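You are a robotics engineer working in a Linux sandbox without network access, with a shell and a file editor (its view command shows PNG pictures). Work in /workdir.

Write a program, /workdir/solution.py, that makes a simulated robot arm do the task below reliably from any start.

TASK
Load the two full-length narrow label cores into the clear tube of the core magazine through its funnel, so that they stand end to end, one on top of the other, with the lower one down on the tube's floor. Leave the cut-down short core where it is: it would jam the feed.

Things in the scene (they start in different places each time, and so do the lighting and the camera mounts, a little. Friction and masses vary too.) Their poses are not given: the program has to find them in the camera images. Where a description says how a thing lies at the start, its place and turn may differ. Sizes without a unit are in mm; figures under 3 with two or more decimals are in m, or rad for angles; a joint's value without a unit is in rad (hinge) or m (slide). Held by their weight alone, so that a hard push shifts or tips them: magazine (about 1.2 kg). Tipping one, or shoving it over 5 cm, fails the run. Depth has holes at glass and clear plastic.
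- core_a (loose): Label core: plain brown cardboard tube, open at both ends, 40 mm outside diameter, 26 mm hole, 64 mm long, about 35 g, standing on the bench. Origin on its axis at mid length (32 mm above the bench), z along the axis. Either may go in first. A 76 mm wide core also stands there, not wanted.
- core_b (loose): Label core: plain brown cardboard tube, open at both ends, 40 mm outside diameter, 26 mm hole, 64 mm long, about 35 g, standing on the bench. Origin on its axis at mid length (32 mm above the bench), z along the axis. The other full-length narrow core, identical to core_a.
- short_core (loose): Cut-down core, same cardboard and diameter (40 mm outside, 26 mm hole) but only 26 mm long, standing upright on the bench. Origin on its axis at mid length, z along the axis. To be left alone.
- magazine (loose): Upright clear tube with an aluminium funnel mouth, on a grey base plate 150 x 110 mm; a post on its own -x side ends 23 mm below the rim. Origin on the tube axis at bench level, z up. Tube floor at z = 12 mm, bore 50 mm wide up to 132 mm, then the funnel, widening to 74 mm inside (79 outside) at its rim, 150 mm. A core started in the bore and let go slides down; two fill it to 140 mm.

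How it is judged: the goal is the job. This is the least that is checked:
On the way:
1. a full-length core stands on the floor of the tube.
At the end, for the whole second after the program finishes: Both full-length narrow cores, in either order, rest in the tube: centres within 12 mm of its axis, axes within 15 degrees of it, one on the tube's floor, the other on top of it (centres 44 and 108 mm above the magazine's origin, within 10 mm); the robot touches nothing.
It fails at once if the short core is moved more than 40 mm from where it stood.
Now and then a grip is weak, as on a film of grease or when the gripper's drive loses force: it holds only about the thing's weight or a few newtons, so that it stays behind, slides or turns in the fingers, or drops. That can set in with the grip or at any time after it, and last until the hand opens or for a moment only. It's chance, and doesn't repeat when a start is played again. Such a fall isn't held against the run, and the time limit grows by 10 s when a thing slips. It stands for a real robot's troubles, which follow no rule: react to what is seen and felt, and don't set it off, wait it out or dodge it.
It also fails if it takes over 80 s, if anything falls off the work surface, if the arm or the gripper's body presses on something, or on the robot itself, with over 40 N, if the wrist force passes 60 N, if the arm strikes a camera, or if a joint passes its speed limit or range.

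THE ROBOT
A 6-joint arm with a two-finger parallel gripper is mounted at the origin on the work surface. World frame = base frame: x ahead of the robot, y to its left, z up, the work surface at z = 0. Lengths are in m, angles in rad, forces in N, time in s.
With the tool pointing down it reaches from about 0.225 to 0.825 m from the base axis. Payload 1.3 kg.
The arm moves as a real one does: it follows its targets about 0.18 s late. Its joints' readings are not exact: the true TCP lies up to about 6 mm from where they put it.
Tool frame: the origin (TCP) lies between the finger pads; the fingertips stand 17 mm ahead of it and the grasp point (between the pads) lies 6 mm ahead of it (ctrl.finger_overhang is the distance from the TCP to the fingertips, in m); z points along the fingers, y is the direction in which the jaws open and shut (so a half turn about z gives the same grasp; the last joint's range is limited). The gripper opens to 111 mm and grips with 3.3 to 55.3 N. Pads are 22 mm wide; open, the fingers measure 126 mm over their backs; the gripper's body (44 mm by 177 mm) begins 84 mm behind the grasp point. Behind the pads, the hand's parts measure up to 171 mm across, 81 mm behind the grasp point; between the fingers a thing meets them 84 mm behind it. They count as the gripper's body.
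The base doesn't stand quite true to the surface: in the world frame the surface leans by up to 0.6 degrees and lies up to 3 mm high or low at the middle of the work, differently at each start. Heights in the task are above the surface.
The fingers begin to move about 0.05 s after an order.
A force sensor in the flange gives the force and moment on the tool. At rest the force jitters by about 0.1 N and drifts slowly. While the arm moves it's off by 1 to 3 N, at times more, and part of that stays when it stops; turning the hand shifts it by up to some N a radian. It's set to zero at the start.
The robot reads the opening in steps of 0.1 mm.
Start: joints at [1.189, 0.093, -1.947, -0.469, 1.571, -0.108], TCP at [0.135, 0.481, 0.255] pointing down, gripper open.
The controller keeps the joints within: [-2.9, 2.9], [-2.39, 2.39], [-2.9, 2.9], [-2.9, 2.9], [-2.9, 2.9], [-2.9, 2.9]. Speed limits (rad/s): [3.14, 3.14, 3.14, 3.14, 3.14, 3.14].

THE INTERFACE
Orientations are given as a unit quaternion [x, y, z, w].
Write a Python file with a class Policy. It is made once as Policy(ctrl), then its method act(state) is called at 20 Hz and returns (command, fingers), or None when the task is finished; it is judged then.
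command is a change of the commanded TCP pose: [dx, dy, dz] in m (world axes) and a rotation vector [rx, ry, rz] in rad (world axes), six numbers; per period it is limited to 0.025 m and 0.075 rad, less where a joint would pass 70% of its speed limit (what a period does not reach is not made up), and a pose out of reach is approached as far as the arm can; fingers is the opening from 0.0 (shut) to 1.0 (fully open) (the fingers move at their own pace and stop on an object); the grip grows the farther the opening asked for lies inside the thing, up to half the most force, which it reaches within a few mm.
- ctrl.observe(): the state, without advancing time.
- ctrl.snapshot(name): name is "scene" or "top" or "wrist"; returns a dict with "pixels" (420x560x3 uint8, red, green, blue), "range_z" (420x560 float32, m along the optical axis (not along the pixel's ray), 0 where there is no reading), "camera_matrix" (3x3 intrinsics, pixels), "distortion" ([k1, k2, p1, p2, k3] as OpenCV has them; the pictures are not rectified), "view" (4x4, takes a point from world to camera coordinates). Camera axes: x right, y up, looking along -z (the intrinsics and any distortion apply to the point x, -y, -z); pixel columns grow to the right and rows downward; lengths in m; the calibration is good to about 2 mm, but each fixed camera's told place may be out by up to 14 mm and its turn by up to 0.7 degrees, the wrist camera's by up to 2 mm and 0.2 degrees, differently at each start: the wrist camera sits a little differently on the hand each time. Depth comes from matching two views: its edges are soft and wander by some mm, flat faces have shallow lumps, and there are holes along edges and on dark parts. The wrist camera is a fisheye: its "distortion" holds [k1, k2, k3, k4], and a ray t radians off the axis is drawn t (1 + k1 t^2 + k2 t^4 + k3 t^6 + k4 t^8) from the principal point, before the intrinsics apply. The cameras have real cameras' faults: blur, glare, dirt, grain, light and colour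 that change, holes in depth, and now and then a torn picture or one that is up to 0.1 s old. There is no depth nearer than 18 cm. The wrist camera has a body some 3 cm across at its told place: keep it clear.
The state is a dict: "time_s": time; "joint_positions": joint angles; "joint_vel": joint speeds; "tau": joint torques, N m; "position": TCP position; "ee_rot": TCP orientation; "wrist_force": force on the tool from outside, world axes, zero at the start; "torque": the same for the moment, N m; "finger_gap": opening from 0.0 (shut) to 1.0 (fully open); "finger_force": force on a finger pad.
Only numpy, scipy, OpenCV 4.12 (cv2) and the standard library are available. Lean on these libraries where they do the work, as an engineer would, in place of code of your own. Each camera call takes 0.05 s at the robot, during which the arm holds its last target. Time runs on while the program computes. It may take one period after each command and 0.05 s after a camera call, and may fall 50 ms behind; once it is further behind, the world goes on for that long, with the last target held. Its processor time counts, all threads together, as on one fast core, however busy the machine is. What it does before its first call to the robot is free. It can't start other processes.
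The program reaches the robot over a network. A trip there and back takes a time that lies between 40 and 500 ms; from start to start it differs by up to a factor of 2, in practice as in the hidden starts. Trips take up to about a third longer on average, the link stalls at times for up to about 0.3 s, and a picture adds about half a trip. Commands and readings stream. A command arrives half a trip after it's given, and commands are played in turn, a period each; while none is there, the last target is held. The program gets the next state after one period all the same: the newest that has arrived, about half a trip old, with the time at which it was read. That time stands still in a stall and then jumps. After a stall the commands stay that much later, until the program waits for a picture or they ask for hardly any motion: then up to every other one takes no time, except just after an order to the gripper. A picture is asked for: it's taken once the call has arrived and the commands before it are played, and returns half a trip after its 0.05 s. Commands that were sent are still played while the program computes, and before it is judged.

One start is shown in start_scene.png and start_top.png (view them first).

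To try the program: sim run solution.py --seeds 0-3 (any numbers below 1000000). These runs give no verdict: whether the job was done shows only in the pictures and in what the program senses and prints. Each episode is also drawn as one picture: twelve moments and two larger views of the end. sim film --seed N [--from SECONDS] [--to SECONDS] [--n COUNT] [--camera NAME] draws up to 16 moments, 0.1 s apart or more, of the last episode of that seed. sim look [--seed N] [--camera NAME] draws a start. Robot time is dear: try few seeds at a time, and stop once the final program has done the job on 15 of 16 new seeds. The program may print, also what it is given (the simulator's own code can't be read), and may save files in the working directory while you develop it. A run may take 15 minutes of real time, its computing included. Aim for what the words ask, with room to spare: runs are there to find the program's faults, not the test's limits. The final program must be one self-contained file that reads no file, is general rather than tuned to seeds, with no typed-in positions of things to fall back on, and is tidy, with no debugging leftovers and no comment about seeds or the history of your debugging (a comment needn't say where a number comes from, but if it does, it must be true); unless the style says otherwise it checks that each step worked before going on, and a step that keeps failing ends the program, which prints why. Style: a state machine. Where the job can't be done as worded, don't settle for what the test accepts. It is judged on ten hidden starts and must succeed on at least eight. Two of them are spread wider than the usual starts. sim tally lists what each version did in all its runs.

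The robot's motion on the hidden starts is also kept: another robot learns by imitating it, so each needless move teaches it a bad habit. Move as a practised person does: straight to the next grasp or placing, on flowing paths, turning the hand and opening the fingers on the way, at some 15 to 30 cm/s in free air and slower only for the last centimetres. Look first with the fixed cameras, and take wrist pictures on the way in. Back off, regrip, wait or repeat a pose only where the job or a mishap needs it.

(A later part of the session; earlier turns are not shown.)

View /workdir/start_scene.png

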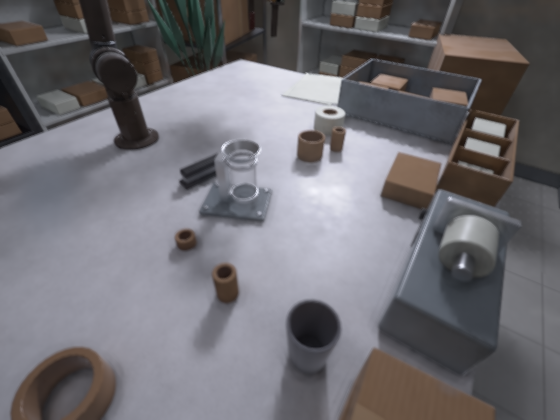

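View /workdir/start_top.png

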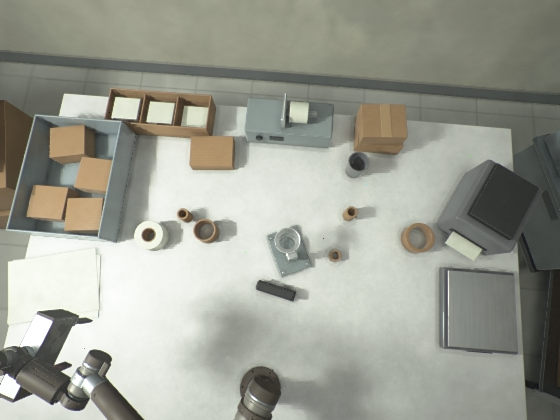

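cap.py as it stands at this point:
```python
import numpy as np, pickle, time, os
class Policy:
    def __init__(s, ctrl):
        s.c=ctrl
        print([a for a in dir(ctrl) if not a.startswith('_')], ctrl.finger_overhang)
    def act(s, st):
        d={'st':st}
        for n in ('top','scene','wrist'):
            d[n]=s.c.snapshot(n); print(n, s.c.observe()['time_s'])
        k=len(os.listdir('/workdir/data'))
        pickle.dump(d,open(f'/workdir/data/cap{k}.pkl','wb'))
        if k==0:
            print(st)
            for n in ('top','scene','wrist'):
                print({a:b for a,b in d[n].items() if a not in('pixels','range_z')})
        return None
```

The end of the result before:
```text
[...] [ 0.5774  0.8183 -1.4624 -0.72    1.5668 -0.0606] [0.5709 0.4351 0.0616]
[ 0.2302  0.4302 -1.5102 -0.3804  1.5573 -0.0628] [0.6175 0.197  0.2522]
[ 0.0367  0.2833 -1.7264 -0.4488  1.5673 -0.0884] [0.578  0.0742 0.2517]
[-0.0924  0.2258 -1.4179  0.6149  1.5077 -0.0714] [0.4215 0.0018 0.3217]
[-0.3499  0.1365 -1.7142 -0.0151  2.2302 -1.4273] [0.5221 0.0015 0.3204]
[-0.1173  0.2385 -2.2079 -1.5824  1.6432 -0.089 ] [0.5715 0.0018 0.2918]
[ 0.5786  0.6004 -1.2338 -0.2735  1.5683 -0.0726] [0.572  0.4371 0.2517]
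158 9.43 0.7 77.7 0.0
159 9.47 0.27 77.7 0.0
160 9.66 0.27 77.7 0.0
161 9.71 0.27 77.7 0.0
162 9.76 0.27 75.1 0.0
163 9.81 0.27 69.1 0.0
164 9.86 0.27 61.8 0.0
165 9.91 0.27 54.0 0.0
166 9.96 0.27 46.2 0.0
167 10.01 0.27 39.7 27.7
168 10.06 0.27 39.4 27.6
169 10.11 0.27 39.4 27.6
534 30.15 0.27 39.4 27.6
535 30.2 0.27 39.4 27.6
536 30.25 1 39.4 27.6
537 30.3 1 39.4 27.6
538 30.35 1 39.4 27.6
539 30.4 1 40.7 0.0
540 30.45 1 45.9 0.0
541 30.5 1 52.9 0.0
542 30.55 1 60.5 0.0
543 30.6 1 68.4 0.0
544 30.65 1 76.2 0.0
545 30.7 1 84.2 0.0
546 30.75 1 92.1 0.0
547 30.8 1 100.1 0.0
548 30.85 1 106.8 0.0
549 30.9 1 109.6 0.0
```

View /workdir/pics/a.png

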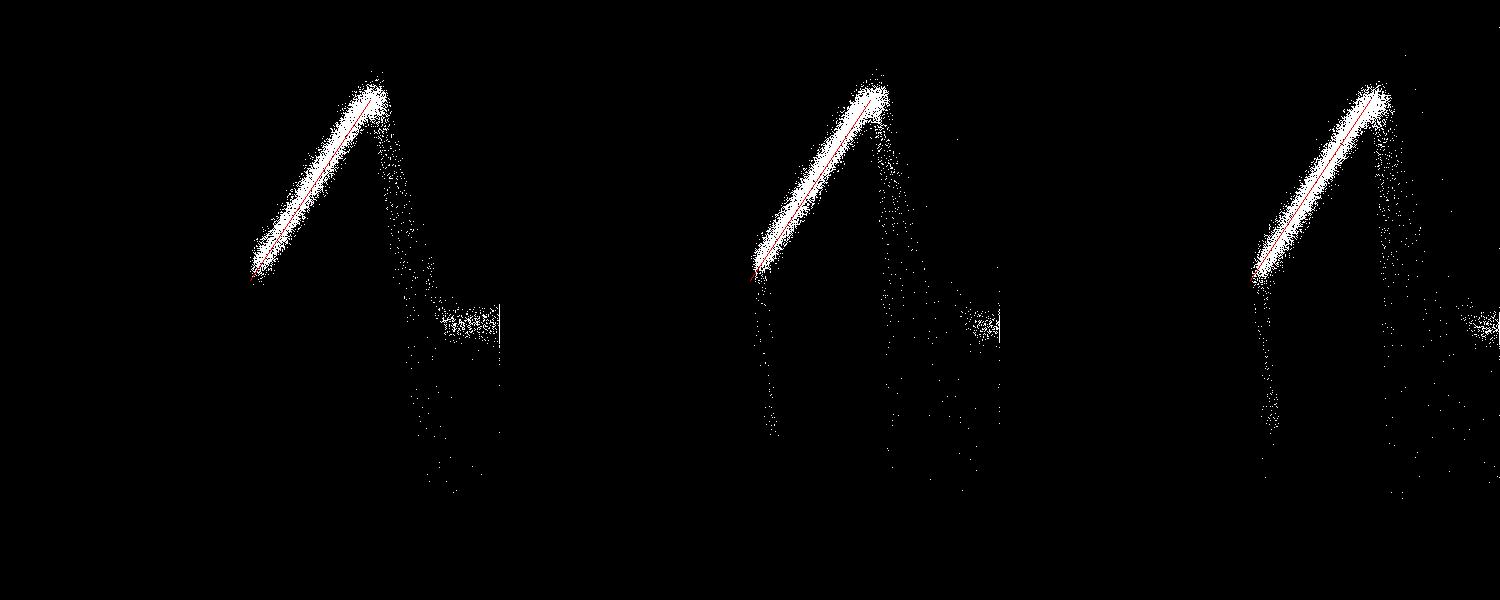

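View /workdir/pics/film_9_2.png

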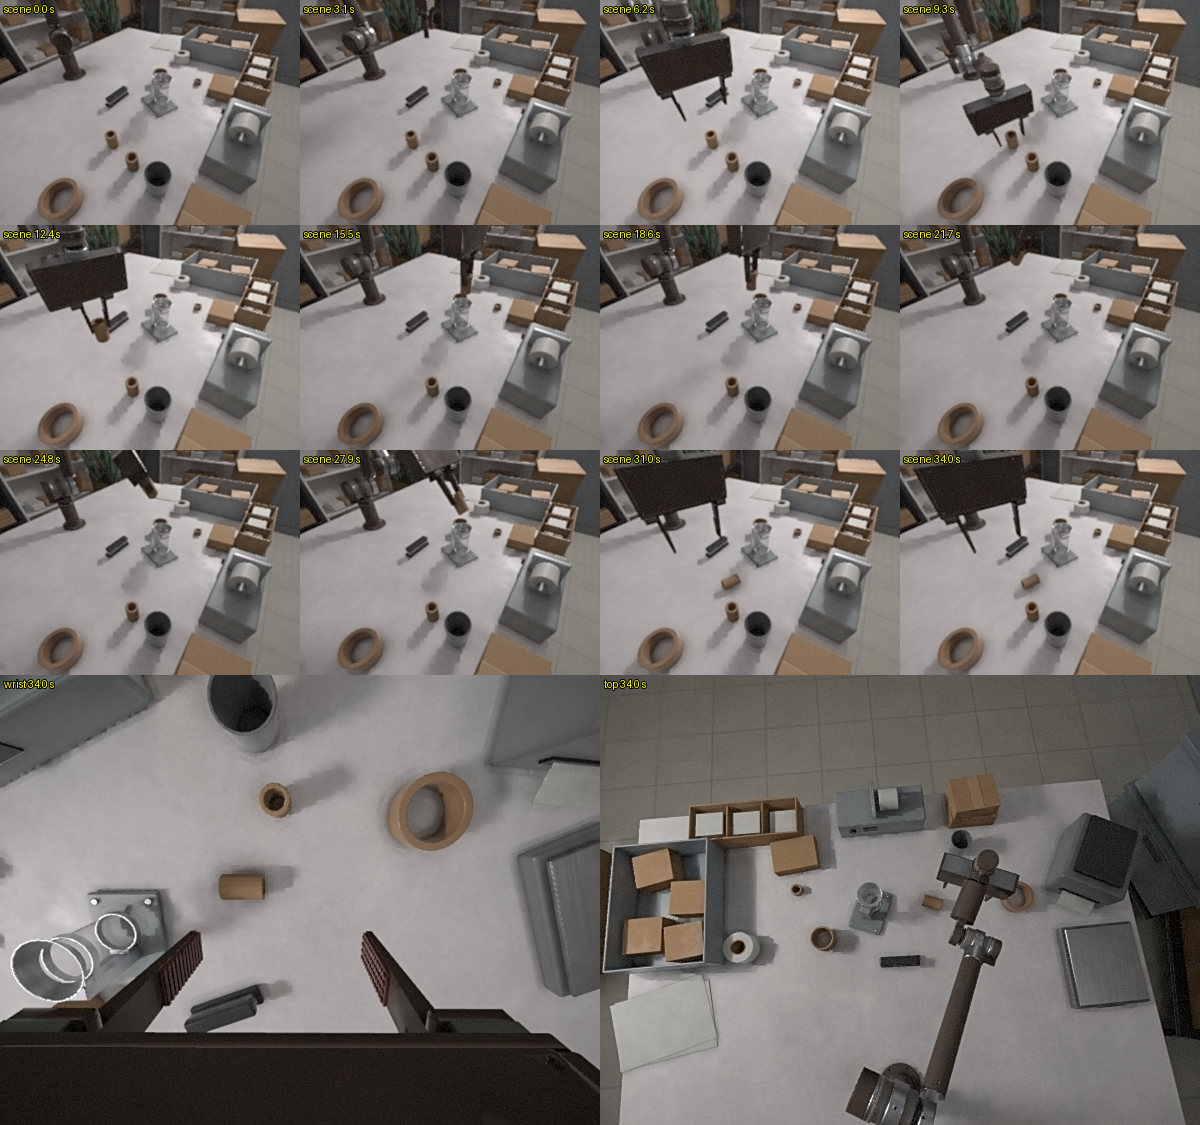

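```bash
cd /workdir; cat > solution.py <<'E'
"""Load the two full-length narrow label cores into the magazine.

The fixed cameras give a height map with the funnel and the cores in it. The wrist camera
refines each target on the way in, measures how the core sits in the hand and checks the
tube after each release. A core that slips is searched for and picked up as it lies.

A hand pose is (x, y, z, heading, pitch), with the jaw axis always level. At pitch 0 the
tool points down and its x axis, the camera's side, points along the heading.
"""
from collections import Counter, namedtuple
from itertools import product

import cv2
import numpy as np
from scipy.optimize import least_squares
from scipy.spatial.transform import Rotation

# Things
CORE_RADIUS, HOLE_RADIUS, CORE_LENGTH = 0.020, 0.013, 0.064
TUBE_FLOOR = 0.012
BORE_RADIUS, BORE_TOP = 0.025, 0.132
RIM_RADIUS, RIM_HEIGHT = 0.037, 0.150
CORES_WANTED = 2

# Robot (link lengths fitted to its joint and TCP readings)
PERIOD = 0.05
START_TARGET = np.array([0.135, 0.481, 0.255])
SHOULDER_HEIGHT, UPPER_ARM, FOREARM = 0.206, 0.4106, 0.3373
WRIST_LINK, WRIST_OFFSET, TOOL_LENGTH = 0.1582, 0.0537, 0.2068
REACH = 0.825
FULL_OPENING, GRASP_POINT, FINGERTIP, PAD_HALF_WIDTH = 0.111, 0.006, 0.017, 0.011
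WRIST_CAMERA = (0.080, 0.013, -0.148)

# Grasping and placing
OPEN_WIDE, OPEN_NARROW, OPEN_GRIP = 0.068, 0.053, 0.028
GRIP_DEPTH = 0.014          # grasp point to the gripped end of the core
INSERT_DEPTH = 0.034        # lower end of the core below the rim at release
APPROACH = 0.055            # straight, vertical end of a move
AGREEMENT = 0.006           # a sighting this near the last estimate confirms it
MAX_TRIES = 4

# Motion
FREE_SPEED, NEAR_SPEED, ACCELERATION = 0.28, 0.09, 0.8
TURN_SPEED, JOINT_SPEED = 1.1, 1.5
TOUCH_FORCE, BUMP_FORCE = 9.0, 20.0

UP = np.array([0.0, 0.0, 1.0])

Core = namedtuple("Core", "centre axis")
Hold = namedtuple("Hold", "tip lean")   # tool frame: the core's free end, its angle about y


class GiveUp(Exception):
    """A step keeps failing."""


# ---------------------------------------------------------------- robot geometry

def wrap(angle):
    return (angle + np.pi) % (2 * np.pi) - np.pi


def bearing(point):
    return np.arctan2(point[..., 1], point[..., 0])


def orientation(pose):
    """Tool rotation of one pose or of an array of poses."""
    angles = np.stack([pose[..., 3], pose[..., 4], np.full_like(pose[..., 3], np.pi)], -1)
    return Rotation.from_euler("ZYX", angles)


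def leaning(angle):
    """Tool-frame direction turned by an angle from the fingers toward the camera's side."""
    return np.array([np.sin(angle), 0.0, np.cos(angle)])


def arm_posture(poses):
    """Joint angles, points along the wrist and forearm, and feasibility of each pose."""
    axes = orientation(poses).as_matrix()
    wrist = poses[:, :3] - TOOL_LENGTH * axes[:, :, 2]
    radius = np.maximum(np.hypot(wrist[:, 0], wrist[:, 1]), WRIST_OFFSET)
    q1 = bearing(wrist) - np.arcsin(WRIST_OFFSET / radius)
    out = np.c_[np.cos(q1), np.sin(q1), np.zeros_like(q1)]
    side = np.cross(UP, out)

    def dot(a, b):
        return (a * b).sum(-1)

    def in_plane(angle):
        return np.sin(angle)[:, None] * out + np.cos(angle)[:, None] * UP

    link_angle = np.pi / 2 + np.arctan2(-dot(axes[:, :, 2], out), -axes[:, 2, 2])
    link = in_plane(link_angle)
    joint4 = wrist - WRIST_LINK * link - WRIST_OFFSET * side
    ahead, above = dot(joint4, out), joint4[:, 2] - SHOULDER_HEIGHT
    cos_elbow = (ahead**2 + above**2 - UPPER_ARM**2 - FOREARM**2) / (2 * UPPER_ARM * FOREARM)
    bend = np.arccos(np.clip(cos_elbow, -1, 1))
    q2 = np.arctan2(ahead, above) - np.arctan2(FOREARM * np.sin(bend),
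                                               UPPER_ARM + FOREARM * np.cos(bend))
    q5 = np.arccos(-dot(axes[:, :, 2], side))
    q6 = np.arctan2(dot(link, axes[:, :, 1]), dot(link, axes[:, :, 0]))
    joints = np.c_[q1, q2, -bend, link_angle - q2 - bend, q5, q6]
    feasible = ((bend > 0.3) & (np.abs(joints[:, 2:]) < 2.7).all(1)
                & (np.abs(q5 - np.pi / 2) < 1.1) & (joints[:, 3] > -2.0))
    points = np.stack([wrist, wrist - 0.5 * WRIST_LINK * link, joint4,
                       joint4 - 0.1 * in_plane(q2 + bend)], 1)
    return joints, points, feasible


def hand_spheres(opening, hold):
    """Rows of (x, y, z, radius) in the tool frame that cover the hand and what it holds."""
    spheres = [(x, y * (opening / 2 + 0.004), z, 0.005)
               for x, y, z in product((-0.006, 0.006), (-1, 1), (0.012, -0.005))]
    spheres += [(0, y * (opening / 2 + 0.006), z, 0.012)
                for y, z in product((-1, 1), (-0.025, -0.045, -0.065))]
    spheres += [(x, y, z, 0.012) for x, y, z in
                product((-0.012, 0.012), np.linspace(-0.08, 0.08, 7), (-0.087, -0.15))]
    spheres += [(*WRIST_CAMERA, 0.024), (0.05, 0, WRIST_CAMERA[2], 0.02)]
    if hold is not None:
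        spheres += [(*(hold.tip - back * leaning(hold.lean)), 0.024) for back in (0.012, 0.04)]
    return np.array(spheres)


# ---------------------------------------------------------------- perception

class Camera:
    """Turns snapshots into point clouds."""

    def __init__(self, ctrl, name, stride):
        self.ctrl, self.name, self.stride = ctrl, name, stride
        self.rays = None

    def look(self):
        shot = self.ctrl.snapshot(self.name)
        depth = shot["range_z"][::self.stride, ::self.stride]
        if self.rays is None:
            rows, cols = np.indices(depth.shape) * float(self.stride)
            pixels = np.stack([cols, rows], -1).reshape(-1, 1, 2)
            lens = cv2.fisheye if len(shot["distortion"]) == 4 else cv2
            flat = lens.undistortPoints(pixels, shot["camera_matrix"],
                                        np.asarray(shot["distortion"], float))[:, 0]
            self.rays = np.c_[flat[:, 0], -flat[:, 1], -np.ones(len(flat))]
        valid = depth.ravel() > 0
        frame = np.linalg.inv(shot["view"])
        points = (self.rays[valid] * depth.ravel()[valid, None]) @ frame[:3, :3].T + frame[:3, 3]
        colours = shot["pixels"][::self.stride, ::self.stride].reshape(-1, 3)[valid]
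        return Cloud(points, colours, frame)


class Cloud:
    """World points with their colours and their heights above the bench."""

    def __init__(self, points, colours, frame):
        self.points, self.colours, self.frame = points, colours, frame
        self.plane = self.fit_bench()
        self.heights = points[:, 2] - plane_height(self.plane, points)

    def fit_bench(self):
        sample = self.points[::13]
        sample = sample[(np.abs(sample[:, 2]) < 0.04) & (np.hypot(*sample[:, :2].T) < REACH)]
        if len(sample) < 50:
            return np.zeros(3)
        design = np.c_[sample[:, :2], np.ones(len(sample))]
        plane = np.array([0, 0, np.median(sample[:, 2])])
        for band in (0.02, 0.01, 0.006, 0.004):
            near = np.abs(design @ plane - sample[:, 2]) < band
            plane = np.linalg.lstsq(design[near], sample[near, 2], rcond=None)[0]
        return plane

    def within(self, centre, radius):
        return np.hypot(*(self.points[:, :2] - centre[:2]).T) < radius

    def brown(self):
        """Mask of the cardboard-coloured points, with the bench taken as neutral."""
        bench = self.colours[np.abs(self.heights) < 0.005][::20]
        balanced = self.colours / (np.median(bench, 0) + 1.0 if len(bench) else 1.0)
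        return balanced[:, 0] - balanced[:, 2] > 0.13 * balanced.sum(1)


def plane_height(plane, points):
    return points[..., :2] @ plane[:2] + plane[2]


def thinned(points, count):
    return points[::max(1, len(points) // count)]


def core_distance(offsets, axis):
    """Signed distance from a core's surface of points given relative to its centre."""
    along = offsets @ axis
    radial = np.sqrt(np.maximum((offsets**2).sum(-1) - along**2, 0))
    wall = np.abs(radial - (CORE_RADIUS + HOLE_RADIUS) / 2) - (CORE_RADIUS - HOLE_RADIUS) / 2
    end = np.abs(along) - CORE_LENGTH / 2
    return np.hypot(np.maximum(wall, 0), np.maximum(end, 0)) + np.minimum(np.maximum(wall, end), 0)


def funnel_distance(offsets):
    """Signed distance from the funnel's cone of points given relative to the magazine."""
    slope = np.array([RIM_RADIUS - BORE_RADIUS, RIM_HEIGHT - BORE_TOP])
    profile = np.stack([np.hypot(offsets[..., 0], offsets[..., 1]) - BORE_RADIUS,
                        offsets[..., 2] - BORE_TOP], -1)
    foot = np.clip(profile @ slope / (slope @ slope), 0, 1)[..., None] * slope
    return np.linalg.norm(profile - foot, axis=-1) * np.sign(profile @ [slope[1], -slope[0]])


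def robust_fit(residuals, start):
    """Parameters of the best fit and the share of points that lie on the model."""
    fit = least_squares(residuals, start, loss="cauchy", f_scale=0.001, x_scale="jac", max_nfev=15)
    return fit.x, np.mean(np.abs(fit.fun) < 0.0025)


def locate(points, distance, guess, radius):
    """Position near a guess at which a shape of the given radius fits the points, or None."""
    if len(points) < 80:
        return None
    steps = np.arange(-0.032, 0.033, 0.004)
    trials = guess + np.array(list(product(steps, steps, [0])))
    misses = np.abs(distance(thinned(points, 100) - trials[:, None]))
    start = trials[np.minimum(misses, 0.005).sum(1).argmin()]
    points = points[np.hypot(*(points[:, :2] - start[:2]).T) < radius + 0.006]
    if len(points) < 80:
        return None
    points = thinned(points, 300)
    position, share = robust_fit(lambda p: distance(points - p), start)
    return position if share > 0.78 else None


def sight_core(cloud, core):
    """The centre of a core that is expected in about a known pose, or None."""
    guess = core.centre.copy()
    lowest = core.centre[2] - plane_height(cloud.plane, guess) - 0.005
    if abs(lowest + 0.005 - CORE_LENGTH / 2) < 0.015 and core.axis[2] == 1:
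        guess[2] = plane_height(cloud.plane, guess) + CORE_LENGTH / 2
    mask = cloud.within(guess, 0.06) & (cloud.heights > max(lowest, 0.018)) & cloud.brown()
    radius = CORE_RADIUS + 0.5 * CORE_RADIUS * np.hypot(*core.axis[:2])
    return locate(cloud.points[mask], lambda d: core_distance(d, core.axis), guess, radius)


def sight_magazine(cloud, guess):
    """The magazine's origin, from its funnel, or None."""
    mask = (cloud.within(guess, 0.075) & (cloud.heights > BORE_TOP + 0.002)
            & (cloud.heights < RIM_HEIGHT + 0.005) & ~cloud.brown())
    guess = np.r_[guess[:2], plane_height(cloud.plane, guess)]
    return locate(cloud.points[mask], funnel_distance, guess, RIM_RADIUS)


def sight_hold(cloud, camera_in_tool, hold):
    """How the core sits in the fingers; the expected hold if too little of it is seen."""
    to_tool = camera_in_tool @ np.linalg.inv(cloud.frame)
    points = cloud.points[cloud.brown()] @ to_tool[:3, :3].T + to_tool[:3, 3]
    middle = hold.tip - 0.015 * leaning(hold.lean)
    points = points[(np.linalg.norm(points - middle, axis=1) < 0.05) & (np.abs(points[:, 1]) < 0.025)]
    if len(points) < 150:
        return hold
    points = thinned(points, 300)
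    across = leaning(hold.lean + np.pi / 2)

    def on_axis(p):
        return middle + p[0] * across + [0, p[1], 0]

    def wall_distance(p):
        offsets, axis = points - on_axis(p), leaning(p[2])
        return core_distance(offsets - np.outer(offsets @ axis, axis), axis)

    fit, share = robust_fit(wall_distance, [0, 0, hold.lean])
    if share < 0.85:
        return hold
    lean = fit[2] if abs(fit[2] - hold.lean) > 0.1 else hold.lean
    along = (points - on_axis(fit))[np.abs(wall_distance(fit)) < 0.002] @ leaning(lean)
    length = np.percentile(along, 98) + 0.004   # depth rounds off the core's lower edge
    return Hold(on_axis(fit) + max(length, 0.015) * leaning(lean), lean)


def fit_loose_core(points, eye):
    """The pose of a whole core, however it lies, that explains the points, or None."""
    points = thinned(points, 200)
    middle = points.mean(0)
    start = middle + 0.012 * (middle - eye) / np.linalg.norm(middle - eye)

    def axis_of(p):
        return p[3:] / np.linalg.norm(p[3:])

    def residuals(p):
        return np.r_[core_distance(points - p[:3], axis_of(p)), 0.01 * (p[3:] @ p[3:] - 1)]

    axes = [UP] + [np.array([np.cos(a), np.sin(a), 0]) for a in np.arange(4) * np.pi / 4]
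    axes += [np.array([np.cos(a), np.sin(a), 1]) / np.sqrt(2) for a in np.arange(4) * np.pi / 2]
    fits = [robust_fit(residuals, np.r_[start, axis]) for axis in axes]
    best, share = min(fits, key=lambda fit: np.minimum(np.abs(residuals(fit[0])), 0.004).sum())
    if share < 0.8:
        return None
    axis = axis_of(best) * np.copysign(1, best[5])
    if axis[2] > np.cos(0.2):
        return Core(robust_fit(lambda p: core_distance(points - p, UP), best[:3])[0], UP)
    low, high = np.percentile((points - best[:3]) @ axis, [1, 99])
    return Core(best[:3], axis) if high - low > 0.7 * CORE_LENGTH else None


def count_loaded(cloud, magazine):
    """How many cores stand in the tube; None if the funnel is blocked or the view unclear."""
    inside = cloud.within(magazine, BORE_RADIUS)
    heights = cloud.points[:, 2] - magazine[2]
    cardboard = heights[inside & cloud.brown() & (heights < RIM_HEIGHT + CORE_LENGTH)]
    if len(cardboard) < 12:
        floor = inside & (np.abs(heights - TUBE_FLOOR) < 0.005)
        return 0 if floor.sum() > 30 else None
    stack = (np.percentile(cardboard, 90) - TUBE_FLOOR) / CORE_LENGTH
    return round(stack) if abs(stack - round(stack)) < 0.1 else None


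class BenchMap:
    """Heights of everything on the bench, on a grid, and clearances from it."""

    CELL, SHAPE, CEILING = 0.004, (280, 380), 0.225
    LEVELS = np.arange(0.007, 0.22, 0.012)

    def __init__(self, top, scene):
        self.origin = np.array([-0.12, -0.76])
        self.plane = np.zeros(3)
        self.raw = self.rasterise(top)
        scene_shift = self.align(scene)
        self.raw = np.where(self.raw >= 0, self.raw, self.rasterise(scene, scene_shift))
        self.origin = self.origin - scene_shift / 2
        self.shifts = {"top": -scene_shift / 2, "scene": scene_shift / 2}
        self.fixed = self.smoothed(self.raw)
        self.fixed[self.fixed < 0.018] = 0
        self.camera = scene.frame[:3, 3]
        self.distances = None

    def move(self, shift):
        self.origin = self.origin + shift
        self.shifts = {name: old + shift for name, old in self.shifts.items()}

    def cells(self, points):
        index = np.rint((points[..., :2] - self.origin) / self.CELL).astype(int)
        return (np.clip(index[..., 0], 0, self.SHAPE[0] - 1),
                np.clip(index[..., 1], 0, self.SHAPE[1] - 1))

    def places(self):
        return self.origin + self.CELL * np.moveaxis(np.indices(self.SHAPE), 0, -1)

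    def rasterise(self, cloud, shift=0.0):
        """Greatest height in each cell; -1 where nothing was seen."""
        keep = (cloud.heights > -0.03) & (cloud.heights < self.CEILING)
        grid = np.full(self.SHAPE, -1, np.float32)
        np.maximum.at(grid, self.cells(cloud.points[keep, :2] + shift),
                      np.maximum(cloud.heights[keep], 0).astype(np.float32))
        return grid

    @staticmethod
    def smoothed(grid):
        filled = np.where(grid >= 0, grid, cv2.dilate(grid, np.ones((3, 3))))
        return np.maximum(cv2.medianBlur(filled, 3), 0)

    def align(self, cloud):
        """The shift that lays another camera's cloud onto the map."""
        margin = 14
        ours, theirs = (cv2.GaussianBlur(np.minimum(self.smoothed(grid), 0.06), (0, 0), 1)
                        for grid in (self.raw, self.rasterise(cloud)))
        inner = (slice(margin, -margin),) * 2
        seen = (self.rasterise(cloud) >= 0) & (np.linalg.norm(self.places(), axis=-1) < REACH)
        errors = cv2.matchTemplate(ours, theirs[inner], cv2.TM_SQDIFF,
                                   mask=seen[inner].astype(np.float32))
        return (np.array(cv2.minMaxLoc(errors)[2][::-1]) - margin) * self.CELL

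    def share(self, low, high, inner, outer):
        """Around each cell, the share of a ring whose height lies between low and high."""
        size = int(outer / self.CELL) + 1
        radius = np.hypot(*np.mgrid[-size:size + 1, -size:size + 1]) * self.CELL
        ring = ((radius >= inner) & (radius <= outer)).astype(np.float32)
        hits, seen = (cv2.filter2D(mask.astype(np.float32), -1, ring / ring.sum())
                      for mask in ((self.raw > low) & (self.raw < high), self.raw >= 0))
        return hits / np.maximum(seen, 0.5)

    def peaks(self, score, count, least):
        places = self.places()
        score = np.where(np.linalg.norm(places, axis=-1) < REACH, score, 0)
        found = []
        while len(found) < count and score.max() > least:
            found.append(places[np.unravel_index(score.argmax(), self.SHAPE)])
            score[np.linalg.norm(places - found[-1], axis=-1) < 1.8 * CORE_RADIUS] = 0
        return found

    def find_cores(self):
        score = self.share(0.042, 0.078, 0.011, 0.020) - self.share(0.035, 1, 0.027, 0.035)
        return [Core(np.r_[xy, CORE_LENGTH / 2], UP) for xy in self.peaks(score, CORES_WANTED, 0.62)]

    def find_magazine(self):
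        score = (self.share(0.125, 0.165, 0.027, 0.039) - self.share(0.135, 1, 0.047, 0.06)
                 - self.share(0.125, 1, 0, 0.018))
        found = self.peaks(score, 1, 0.55)
        return np.r_[found[0], 0] if found else None

    def stamp(self, grid, centre, radius, height):
        row, col = self.cells(centre)
        cv2.circle(grid, (int(col), int(row)), round(radius / self.CELL), height, -1)

    def new_things(self, cloud, shift=0.0):
        """Point sets of core-sized cardboard things that are not part of the fixed scenery."""
        cells = self.cells(cloud.points[:, :2] + shift)
        scenery = cv2.dilate(self.fixed, np.ones((3, 3)))[cells]
        new = (cloud.heights > scenery + 0.016) & (cloud.heights < self.CEILING) & cloud.brown()
        mask = np.zeros(self.SHAPE, np.uint8)
        mask[cells[0][new], cells[1][new]] = 1
        mask = cv2.morphologyEx(mask, cv2.MORPH_CLOSE, np.ones((3, 3)))
        mask = cv2.morphologyEx(mask, cv2.MORPH_OPEN, np.ones((3, 3)))
        count, labels, stats, _ = cv2.connectedComponentsWithStats(mask)
        return [cloud.points[new & (labels[cells] == label)] for label in range(1, count)
                if 35 < stats[label, cv2.CC_STAT_AREA] < 400]

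    def set_obstacles(self, cores, extra=0.0):
        """Prepare clearance queries against the scenery, the given cores and extra heights."""
        grid = np.maximum(self.fixed, extra)
        for core in cores:
            self.stamp(grid, core.centre, CORE_RADIUS, CORE_LENGTH)
        self.distances = self.CELL * (np.stack(
            [cv2.distanceTransform((grid < level).astype(np.uint8), cv2.DIST_L2, 3)
             for level in self.LEVELS], -1) - np.float32(0.5))

    def clearance(self, poses, opening, hold=None):
        """Least distance from hand and wrist to any obstacle; negative out of the arm's range."""
        _, arm, feasible = arm_posture(poses)
        hand = hand_spheres(opening, hold)
        centres = poses[:, None, :3] + hand[:, :3] @ orientation(poses).as_matrix().swapaxes(1, 2)
        centres = np.concatenate([centres, arm], 1)
        radii = np.r_[hand[:, 3], 0.05, 0.05, 0.075, 0.07]
        heights = (centres[..., 2] - plane_height(self.plane, centres)).astype(np.float32)
        above = np.maximum(heights[..., None] - (self.LEVELS + 0.006).astype(np.float32), 0)
        gaps = np.sqrt((self.distances[self.cells(centres)]**2 + above**2).min(-1))
        gaps = np.minimum(gaps, np.linalg.norm(centres - self.camera, axis=-1) - 0.08)
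        gaps = np.where(radii > 0.015, np.minimum(gaps, heights), gaps)
        return np.where(feasible, (gaps - radii).min(1), -0.1)


# ---------------------------------------------------------------- planning

def arc(start, goal, rise, drop, count):
    """Poses along a curve that leaves upward and arrives from above, turning on the way."""
    t = np.linspace(0, 1, count)[:, None]
    weights = np.c_[(1 - t)**3, 3 * t * (1 - t)**2, 3 * t**2 * (1 - t), t**3]
    lift = np.r_[UP, 0, 0]
    return weights @ np.array([start, start + rise * lift, goal + drop * lift, goal])


def raised(pose, height):
    return pose + np.r_[height * UP, 0, 0]


def plan_path(bench, start, goal, opening, hold, leave, arrive):
    """The shortest clear arc between a straight way out and a straight way in."""
    first, last = raised(start, leave), raised(goal, arrive)
    span = np.linalg.norm(last[:2] - first[:2]) + 0.1 * np.abs(last[3:] - first[3:]).max()
    scale = min(1.0, span / 0.15)
    shapes = scale * np.array(list(product((0.05, 0.11, 0.18, 0.28) if leave else (0, 0.06, 0.15, 0.28),
                                           (0.08, 0.14, 0.24) if arrive else (0, 0.1))))
    trials = np.array([arc(first, last, rise, drop, 16) for rise, drop in shapes])
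    gaps = bench.clearance(trials.reshape(-1, 5), opening, hold).reshape(len(trials), -1)
    lengths = np.linalg.norm(np.diff(trials[..., :3], axis=1), axis=-1).sum(1)
    rise, drop = shapes[(lengths + 5 * np.maximum(0.025 - gaps, 0).sum(1)).argmin()]
    return np.vstack([np.linspace(start, first, 10), arc(first, last, rise, drop, 80),
                      np.linspace(last, goal, 20)])


def facing(pose):
    """The same pose with its heading counted within a half turn of straight outward."""
    return np.r_[pose[:3], bearing(pose) + wrap(pose[3] - bearing(pose)), pose[4]]


def choose_pose(bench, poses, now, opening, hold, outward):
    """Index and cost of the roomiest pose that needs little turning."""
    gaps = np.minimum(bench.clearance(poses, opening, hold),
                      bench.clearance(raised(poses, 0.03), opening, hold))
    upright = np.abs(poses[:, 4]) < 0.2
    costs = (0.5 * np.abs(poses[:, 3:] - now[3:]).sum(1)
             + upright * np.maximum(np.abs(poses[:, 3] - outward) - 0.3, 0)
             + 150 * np.maximum(0.014 - gaps, 0) + 30 * np.maximum(0.03 - gaps, 0))
    costs[gaps < -0.004] = np.inf
    return costs.argmin(), costs.min()


def plan_grasp(bench, core, now, outward):
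    """Pose, finger opening and resulting hold for a core; None if there is no room.

    A core that lies is taken near one end with the hand pitched, so that pitching the
    hand the other way stands it upright.
    """
    options = []
    if core.axis[2] == 1:
        headings = np.r_[now[3], outward + np.arange(-1.8, 1.81, 0.1)]
        options = [(-UP, heading, 0.0, 0.0) for heading in headings]
    else:
        for free_end in [-core.axis] + [core.axis] * int(core.axis[2] < 0.3):
            tilt = np.arccos(-free_end[2])
            for side, share in product((1, -1), (1 / 2, 2 / 3)):
                options.append((free_end, bearing(side * free_end),
                                side * tilt * (share - 1), side * tilt * share))
    poses = []
    for free_end, heading, pitch, _ in options:
        pose = np.r_[core.centre - (CORE_LENGTH / 2 - GRIP_DEPTH) * free_end, heading, pitch]
        pose[:3] -= orientation(pose).apply(GRASP_POINT * UP)
        poses.append(facing(raised(pose, 0.002 * abs(np.sin(pitch)))))
    choices = [(*choose_pose(bench, np.array(poses), now, opening, None, outward), opening)
               for opening in (OPEN_WIDE, OPEN_NARROW)]
    index, cost, opening = min(choices, key=lambda c: c[1] + (c[2] == OPEN_NARROW))
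    if np.isinf(cost):
        return None
    lean = options[index][3]
    return poses[index], opening, Hold(GRASP_POINT * UP + (CORE_LENGTH - GRIP_DEPTH) * leaning(lean), lean)


def release_pose(magazine, hold, heading):
    """The pose with the core upright and started in the bore, and the fingers above the rim."""
    pose = np.r_[0, 0, 0, heading, hold.lean]
    tip = orientation(pose).apply(hold.tip)
    fingers_below = FINGERTIP * np.cos(hold.lean) + PAD_HALF_WIDTH * abs(np.sin(hold.lean))
    height = RIM_HEIGHT + max(-tip[2] - INSERT_DEPTH, fingers_below + 0.003)
    pose[:3] = magazine + [-tip[0], -tip[1], height]
    return pose


class Move:
    """A timed path whose goal can be corrected while it is played."""

    def __init__(self, path, careful):
        lengths = np.linalg.norm(np.diff(path * [1, 1, 1, 0.05, 0.05], axis=0), axis=1)
        path = path[np.r_[True, lengths > 1e-7]]
        lengths = lengths[lengths > 1e-7]
        left = np.r_[np.cumsum(lengths[::-1])[::-1], 0]
        speeds = np.zeros(len(path))
        if len(path) > 2:
            speeds[1:-1] = self.speed_limits(path, lengths)
        if careful:
            speeds = np.minimum(speeds, NEAR_SPEED + 2 * np.maximum(left - 0.035, 0))
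        for k, length in enumerate(lengths):
            speeds[k + 1] = min(speeds[k + 1], np.sqrt(speeds[k]**2 + 2 * ACCELERATION * length))
        for k, length in reversed(list(enumerate(lengths))):
            speeds[k] = min(speeds[k], np.sqrt(speeds[k + 1]**2 + 2 * ACCELERATION * length))
        times = np.r_[0, np.cumsum(lengths / np.maximum((speeds[1:] + speeds[:-1]) / 2, 0.01))]
        ticks = np.linspace(0, times[-1], int(times[-1] / PERIOD) + 2)
        self.poses = np.stack([np.interp(ticks, times, column) for column in path.T], 1)
        self.lefts = np.interp(ticks, times, left)
        self.index = 0
        self.shift, self.wanted_shift = np.zeros(5), np.zeros(5)

    @staticmethod
    def speed_limits(path, lengths):
        slopes = np.diff(path, axis=0) / lengths[:, None]
        joint_slopes = np.abs(wrap(np.diff(arm_posture(path)[0], axis=0))).max(1) / lengths
        slowness = np.maximum.reduce([np.linalg.norm(slopes[:, :3], axis=1) / FREE_SPEED,
                                      np.linalg.norm(slopes[:, 3:], axis=1) / TURN_SPEED,
                                      joint_slopes / JOINT_SPEED])
        curvature = (2 * np.linalg.norm(np.diff(slopes[:, :3], axis=0), axis=1)
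                     / (lengths[1:] + lengths[:-1]))
        return 1 / np.maximum(slowness[1:], np.sqrt(curvature / (1.5 * ACCELERATION)))

    @property
    def left(self):
        return self.lefts[self.index]

    @property
    def goal(self):
        return self.poses[-1] + self.wanted_shift

    @property
    def correction_left(self):
        return np.linalg.norm((self.wanted_shift - self.shift) * [1, 1, 1, 0.06, 0.06])

    @property
    def finished(self):
        return self.index == len(self.poses) - 1 and self.correction_left < 0.0003

    def aim_at(self, goal):
        self.wanted_shift = goal - self.poses[-1]

    def step(self, advance=True):
        """The next pose."""
        self.index = min(self.index + advance, len(self.poses) - 1)
        gain = min(0.4, 0.004 / max(self.correction_left, 1e-6))
        self.shift = self.shift + gain * (self.wanted_shift - self.shift)
        return self.poses[self.index] + self.shift


# ---------------------------------------------------------------- state machine

class Policy:
    """survey -> select -> reach -> grip -> carry -> release -> withdraw -> reach ... -> done

    A mishap leads to `search`, and from there back to `select`. Each state is a generator
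    that yields the commanded pose once a period and returns the next state.
    """

    def __init__(self, ctrl):
        self.ctrl = ctrl
        self.cameras = {name: Camera(ctrl, name, stride)
                        for name, stride in (("top", 1), ("scene", 1), ("wrist", 2))}
        self.sensed = None              # newest robot state
        self.pose = None                # commanded pose
        self.opening = FULL_OPENING     # commanded finger opening
        self.bench = None
        self.anchored = False           # whether the wrist camera has placed the map
        self.magazine = None
        self.waiting = []               # cores still to be loaded, the next one first
        self.core = None                # the core being fetched
        self.hold = None
        self.grasp_opening = OPEN_WIDE
        self.camera_in_tool = None
        self.move = None
        self.loaded = 0
        self.failures = Counter()
        self.machine = self.run()

    def act(self, state):
        self.sensed = state
        if self.pose is None:
            heading = bearing(Rotation.from_quat(state["ee_rot"]).apply([1, 0, 0]))
            at_start = np.linalg.norm(state["position"] - START_TARGET) < 0.02
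            self.pose = np.r_[START_TARGET if at_start else state["position"], heading, 0]
        pose = next(self.machine, None)
        if pose is None:
            return None
        turn = (orientation(pose) * orientation(self.pose).inv()).as_rotvec()
        command = np.r_[pose[:3] - self.pose[:3], turn]
        self.pose = pose
        return command, self.opening / FULL_OPENING

    def run(self):
        state = self.survey
        try:
            while state is not None:
                state = yield from state()
        except GiveUp as reason:
            print(f"Stopped with {self.loaded} of {CORES_WANTED} cores loaded: {reason}.")
        else:
            print("Both cores stand in the tube.")

    # States

    def survey(self):
        """Map the bench with the fixed cameras and find the magazine and the cores."""
        self.bench = BenchMap(self.cameras["top"].look(), self.cameras["scene"].look())
        self.magazine, cores = self.bench.find_magazine(), self.bench.find_cores()
        if self.magazine is None or len(cores) < CORES_WANTED:
            self.note_failure("the magazine and two full-length cores were not all seen")
            yield self.pose
            return self.survey
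        self.bench.stamp(self.bench.fixed, self.magazine, RIM_RADIUS + 0.004, RIM_HEIGHT)
        for core in cores:
            self.bench.stamp(self.bench.fixed, core.centre, CORE_RADIUS + 0.008, 0)
        self.waiting = sorted(cores, key=lambda core: np.linalg.norm(core.centre - self.pose[:3])
                              - np.linalg.norm(core.centre - self.magazine))
        self.plan_fetch(leave=0)
        return self.reach

    def reach(self):
        """Go to the core, correcting the aim with the wrist camera on the way in."""
        self.opening = self.grasp_opening
        trouble = yield from self.approach(self.aim_at_core, tolerance=0.008)
        if trouble:
            self.note_failure(f"reaching for a core: {trouble}")
            return self.search
        return self.grip

    def grip(self):
        """Close the fingers and check that they stop on a core."""
        self.opening = OPEN_GRIP
        for _ in range(25):
            yield self.pose
            if self.gap() < 2 * CORE_RADIUS + 0.003 and self.sensed["finger_force"] > 0.5:
                self.calibrate_wrist_camera()
                return self.carry
            if self.empty_handed():
                break
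        self.note_failure("the fingers did not close on a core")
        return self.search

    def carry(self):
        """Take the core to the funnel and start it in the bore."""
        self.plan_delivery()
        trouble = yield from self.approach(self.aim_at_funnel, tolerance=0.003, holding=True)
        if not trouble:
            return self.release
        self.note_failure(f"carrying a core: {trouble}")
        if self.empty_handed():
            return self.search
        yield from self.back_off()
        return self.carry

    def release(self):
        """Let the core slide down."""
        self.opening = OPEN_NARROW
        for _ in range(25):
            yield self.pose
            if self.gap() > 2 * CORE_RADIUS + 0.002:
                return self.withdraw
        self.note_failure("the fingers did not open")
        return self.release

    def withdraw(self):
        """Rise out of the funnel toward the next core and count the cores in the tube."""
        level = self.pose[2]
        last = self.loaded + 1 == CORES_WANTED
        if last or not self.waiting:
            self.move = Move(np.linspace(self.pose, raised(self.pose, 0.07), 20), careful=False)
        else:
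            self.plan_fetch(leave=0.04)
        while self.pose[2] < level + 0.06 and not self.move.finished:
            yield self.move.step()
        count = count_loaded(self.cameras["wrist"].look(), self.magazine)
        if count != self.loaded + 1:
            if self.core is not None and not last:
                self.waiting.insert(0, self.core)
            return self.search
        self.loaded = count
        if last:
            return None
        return self.reach if self.core is not None else self.search

    def search(self):
        yield self.pose
        raise GiveUp("search")

    # Steps shared by the states

    def note_failure(self, what):
        print(f"{self.sensed['time_s']:.1f} s: {what}")
        self.failures[what] += 1
        if self.failures[what] >= MAX_TRIES:
            raise GiveUp(f"{what} ({MAX_TRIES} times)")

    def gap(self):
        return self.sensed["finger_gap"] * FULL_OPENING

    def empty_handed(self):
        return self.gap() < OPEN_GRIP + 0.005

    def calibrate_wrist_camera(self):
        """Find the camera's place on the hand, once, while the arm stands still."""
        if self.camera_in_tool is None:
            view = self.ctrl.snapshot("wrist")["view"]
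            state, tool = self.ctrl.observe(), np.eye(4)
            tool[:3, :3] = Rotation.from_quat(state["ee_rot"]).as_matrix()
            tool[:3, 3] = state["position"]
            self.camera_in_tool = np.linalg.inv(view @ tool)

    def plan_fetch(self, leave):
        self.core = self.waiting.pop(0)
        self.bench.set_obstacles(self.waiting)
        grasp = plan_grasp(self.bench, self.core, self.pose, bearing(self.magazine))
        if grasp is None:
            raise GiveUp("there is no room for the hand at a core")
        goal, self.grasp_opening, self.hold = grasp
        self.move = Move(plan_path(self.bench, self.pose, goal, self.grasp_opening, None,
                                   leave, APPROACH), careful=True)

    def plan_delivery(self):
        outward = bearing(self.magazine)
        headings = np.r_[self.pose[3], outward + np.arange(-2.4, 2.41, 0.1)]
        poses = np.array([release_pose(self.magazine, self.hold, h) for h in headings])
        index, cost = choose_pose(self.bench, raised(poses, 0.03), self.pose, OPEN_NARROW, None, outward)
        if np.isinf(cost):
            raise GiveUp("the funnel is out of reach")
        leave = 0.015 if self.pose[2] < poses[index, 2] + 0.02 else 0
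        self.core = None
        self.move = Move(plan_path(self.bench, self.pose, poses[index], 2 * CORE_RADIUS, self.hold,
                                   leave, APPROACH), careful=True)

    def aim_at_core(self):
        """Re-aim at the core from a wrist picture; how far the goal moved, None if unseen."""
        cloud = self.cameras["wrist"].look()
        centre = sight_core(cloud, self.core)
        if centre is None:
            return None
        shift = centre - self.core.centre
        self.bench.plane = cloud.plane
        if not self.anchored:
            self.anchored = True
            self.bench.move(shift[:2])
            for point in [self.magazine] + [core.centre for core in self.waiting]:
                point += np.r_[shift[:2], plane_height(cloud.plane, point)]
        self.core = self.core._replace(centre=centre)
        self.move.aim_at(self.move.goal + np.r_[shift, 0, 0])
        return np.linalg.norm(shift)

    def aim_at_funnel(self):
        """Re-aim the held core at the funnel; how far the goal moved, None if unseen."""
        cloud = self.cameras["wrist"].look()
        magazine = sight_magazine(cloud, self.magazine)
        if magazine is None:
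            return None
        self.magazine, before = magazine, self.move.goal
        self.hold = sight_hold(cloud, self.camera_in_tool, self.hold)
        self.move.aim_at(release_pose(magazine, self.hold, before[3]))
        return np.linalg.norm((self.move.goal - before)[:3])

    def approach(self, aim, tolerance, holding=False):
        """Play the move, going down its last stretch only once a picture confirms the aim.

        Returns what went wrong, or None on arrival.
        """
        move, confirmed, looks, since_look, waited = self.move, False, 0, np.inf, 0
        usual_force = self.sensed["wrist_force"]
        while True:
            if holding and self.empty_handed():
                return "it slipped out of the fingers"
            near = move.left < APPROACH - 0.01
            push = self.sensed["wrist_force"] - usual_force
            if np.linalg.norm(push) > (TOUCH_FORCE if near else BUMP_FORCE):
                return "the hand met something"
            if not near:
                usual_force = usual_force + 0.15 * push
            if not confirmed and move.left < APPROACH + 0.05 and since_look >= 4:
                if looks == 5:
                    return "the target was not seen where it was expected"
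                change = aim()
                confirmed = change is not None and change < AGREEMENT
                looks, since_look = looks + 1, 0
            since_look += 1
            if move.finished:
                miss = move.goal[:3] - self.sensed["position"]
                if np.linalg.norm(miss) < tolerance:
                    return None
                waited += 1
                if waited > 45:
                    return "the arm did not arrive"
                if waited % 20 == 0:    # the arm's target has drifted from the commanded pose
                    self.pose = self.pose - np.r_[miss, 0, 0]
                    move.shift = move.shift - np.r_[miss, 0, 0]
            ready = confirmed and move.correction_left < AGREEMENT
            yield move.step(advance=ready or move.left > APPROACH)

    def play(self, path):
        move = Move(path, careful=False)
        while not move.finished:
            yield move.step()

    def back_off(self):
        yield from self.play(np.linspace(self.pose, raised(self.pose, APPROACH), 20))
E
cat > mk.py <<'E'
import sys
open('dev.py','w').write(open('solution.py').read()+'\n'+f'INJECT={sys.argv[1] if len(sys.argv)>1 else None}\n'+open('hook.py').read())
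E
cat > hook.py <<'E'
import pickle,time as _t
_P=Policy
class _C:
    def __init__(s,c,o): s.c=c;s.o=o
    def observe(s): return s.c.observe()
    def snapshot(s,n):
        a=s.c.snapshot(n);s.o.pics.append((s.o.cur,len(s.o.log),a,s.c.observe(),None if s.o.magazine is None else s.o.magazine.copy()));return a
def _tr(name):
    f=globals()[name]
    def g(*a,**k):
        r=f(*a,**k);print('   ',name,r);return r
    globals()[name]=g
np.set_printoptions(precision=4,suppress=True,linewidth=200)
for _n in('sight_core','sight_magazine','sight_hold','count_loaded','fit_loose_core'): _tr(_n)
class Policy(_P):
    def __init__(s,c):
        s.pics=[];s.log=[];s.cur='';s.inj=0;s.fired=False
        for n in('survey','select','reach','grip','carry','release','withdraw','search','widen_search'):
            if hasattr(s,n): setattr(s,n,s.wr(n,getattr(s,n)))
        super().__init__(_C(c,s))
    def wr(s,n,f):
        def g():
            s.cur=n;print(f"{s.sensed['time_s']:.2f} {n}",s.pose,round(s.gap()*1e3,1),round(s.sensed['finger_force'],1));return (yield from f())
        return g
    def act(s,st):
        t=_t.process_time();r=super().act(st);t=_t.process_time()-t
        s.log.append((st,s.pose.copy(),s.opening,s.cur,t))
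        if r is None:
            tag=int(abs(s.pics[0][2]['view'][0,3])*1e6)%100000;print('tag',tag)
            pickle.dump((s.log,s.pics),open(f'/workdir/data/r_{tag}.pkl','wb'));return r
        if INJECT and s.cur=='carry' and not s.fired and s.loaded==INJECT[2]:
            if (INJECT[0]=='z' and st['position'][2]>INJECT[1]) or (INJECT[0]=='d' and np.hypot(*(st['position']-s.magazine)[:2])<INJECT[1]):
                s.fired=True;s.inj=4;print('INJECT',st['position'])
        if s.inj: s.inj-=1;return r[0],.45
        return r
E
cat > off.py <<'E'
import pickle,numpy as np,time
from solution import *
np.set_printoptions(precision=4,suppress=True,linewidth=200)
log,pics=pickle.load(open('data/ex_636.pkl','rb'))
for l in log[100::50]:
    st=l[0];e=Rotation.from_quat(st['ee_rot']).as_euler('ZYX')
    print(arm_posture(np.r_[st['position'],e[:2]][None])[0][0],st['joint_positions'],e[2])
class C:
    def __init__(s,d):s.d=d
    def snapshot(s,n):return s.d[n]
for k in range(6):
    d=pickle.load(open(f'data/cap{k}.pkl','rb'));p=Policy(C(d));t=time.process_time();p.act(d['st']);t=time.process_time()-t
    b=p.bench;print(round(t,2),b.shifts['scene']*2,p.magazine,p.core.centre,p.waiting[0].centre,p.move.goal,p.grasp_opening,len(p.move.poses)*.05,p.move.poses[:,2].max())
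    print([round(b.clearance(p.move.poses,p.grasp_opening).min(),3)])
E
OMP_NUM_THREADS=1 python3 off.py
```

```text
[ 0.5676  0.649  -1.201  -0.2919  1.5717  0.0729] [ 0.569   0.6491 -1.2011 -0.2924  1.5667 -0.0715] 3.1365893639875795
[ 0.5742  0.8125 -1.4557 -0.7057  1.5713  0.0626] [ 0.5754  0.8126 -1.4556 -0.706   1.5672 -0.0614] 3.137524156268853
[ 0.5763  0.7038 -1.398  -0.5391  1.5713  0.0615] [ 0.5775  0.7038 -1.3979 -0.5394  1.567  -0.0603] 3.1372679255638483
[ 0.0988  0.416  -1.5333 -0.3889  1.5716  0.0749] [ 0.0972  0.4159 -1.5333 -0.3884  1.5766 -0.0765] -3.136527673521887
[ 0.0351  0.2832 -1.7263 -0.4483  1.5717  0.0899] [ 0.0367  0.2833 -1.7264 -0.4488  1.5673 -0.0884] 3.137187460267273
[-0.0935  0.2209 -1.421   0.6107  1.5113  0.0731] [-0.092   0.2209 -1.4211  0.6104  1.5083 -0.072 ] 3.1375963775333
[-0.2309 -0.0342 -2.0057 -0.6057  1.877   0.9669] [-0.3076  0.1003 -1.7028  0.0017  2.0735 -1.2147] -2.721552805683794
[-0.2175  0.1155 -2.1732 -1.261   1.8881  0.4771] [-0.2763  0.1102 -2.1297 -1.1044  2.0532 -0.5671] -2.983312161237246
[-0.005   0.2242 -2.1528 -1.3988  1.6346  0.0944] [ 0.0122  0.2264 -2.1522 -1.4044  1.5871 -0.08  ] 3.103538847478574
[ 0.5774  0.6004 -1.233  -0.2729  1.5716  0.0741] [ 0.5786  0.6004 -1.2331 -0.2733  1.5674 -0.0729] 3.1374161208715607
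0.2 [-0.012  0.02 ] [ 0.49  -0.054  0.   ] [0.602 0.198 0.032] [ 0.45  -0.294  0.032] [0.602  0.198  0.056  0.7902 0.    ] 0.068 3.0500000000000003 0.255
[np.float64(0.028)]
0.18 [ 0.02  -0.004] [0.574 0.038 0.   ] [ 0.534 -0.234  0.032] [ 0.65  -0.262  0.032] [ 0.534  -0.234   0.056   0.3661  0.    ] 0.068 4.0 0.255
[np.float64(0.038)]
0.18 [ 0.004 -0.012] [0.606 0.062 0.   ] [0.49  0.226 0.032] [ 0.526 -0.238  0.032] [0.49  0.226 0.056 0.602 0.   ] 0.068 2.7 0.255
[np.float64(0.023)]
0.18 [0.012 0.004] [0.63  0.078 0.   ] [0.582 0.434 0.032] [ 0.438 -0.118  0.032] [0.582  0.434  0.056  1.1232 0.    ] 0.068 2.7 0.255
[np.float64(0.023)]
0.17 [0. 0.] [0.684 0.02  0.   ] [ 0.508 -0.228  0.032] [ 0.656 -0.132  0.032] [ 0.508  -0.228   0.056  -0.2708  0.    ] 0.068 3.95 0.255
[np.float64(0.03)]
0.17 [0. 0.] [ 0.58 -0.08  0.  ] [ 0.44  -0.168  0.032] [ 0.604 -0.264  0.032] [ 0.44   -0.168   0.056   0.1629  0.    ] 0.068 3.6500000000000004 0.255
[np.float64(0.03)]
```

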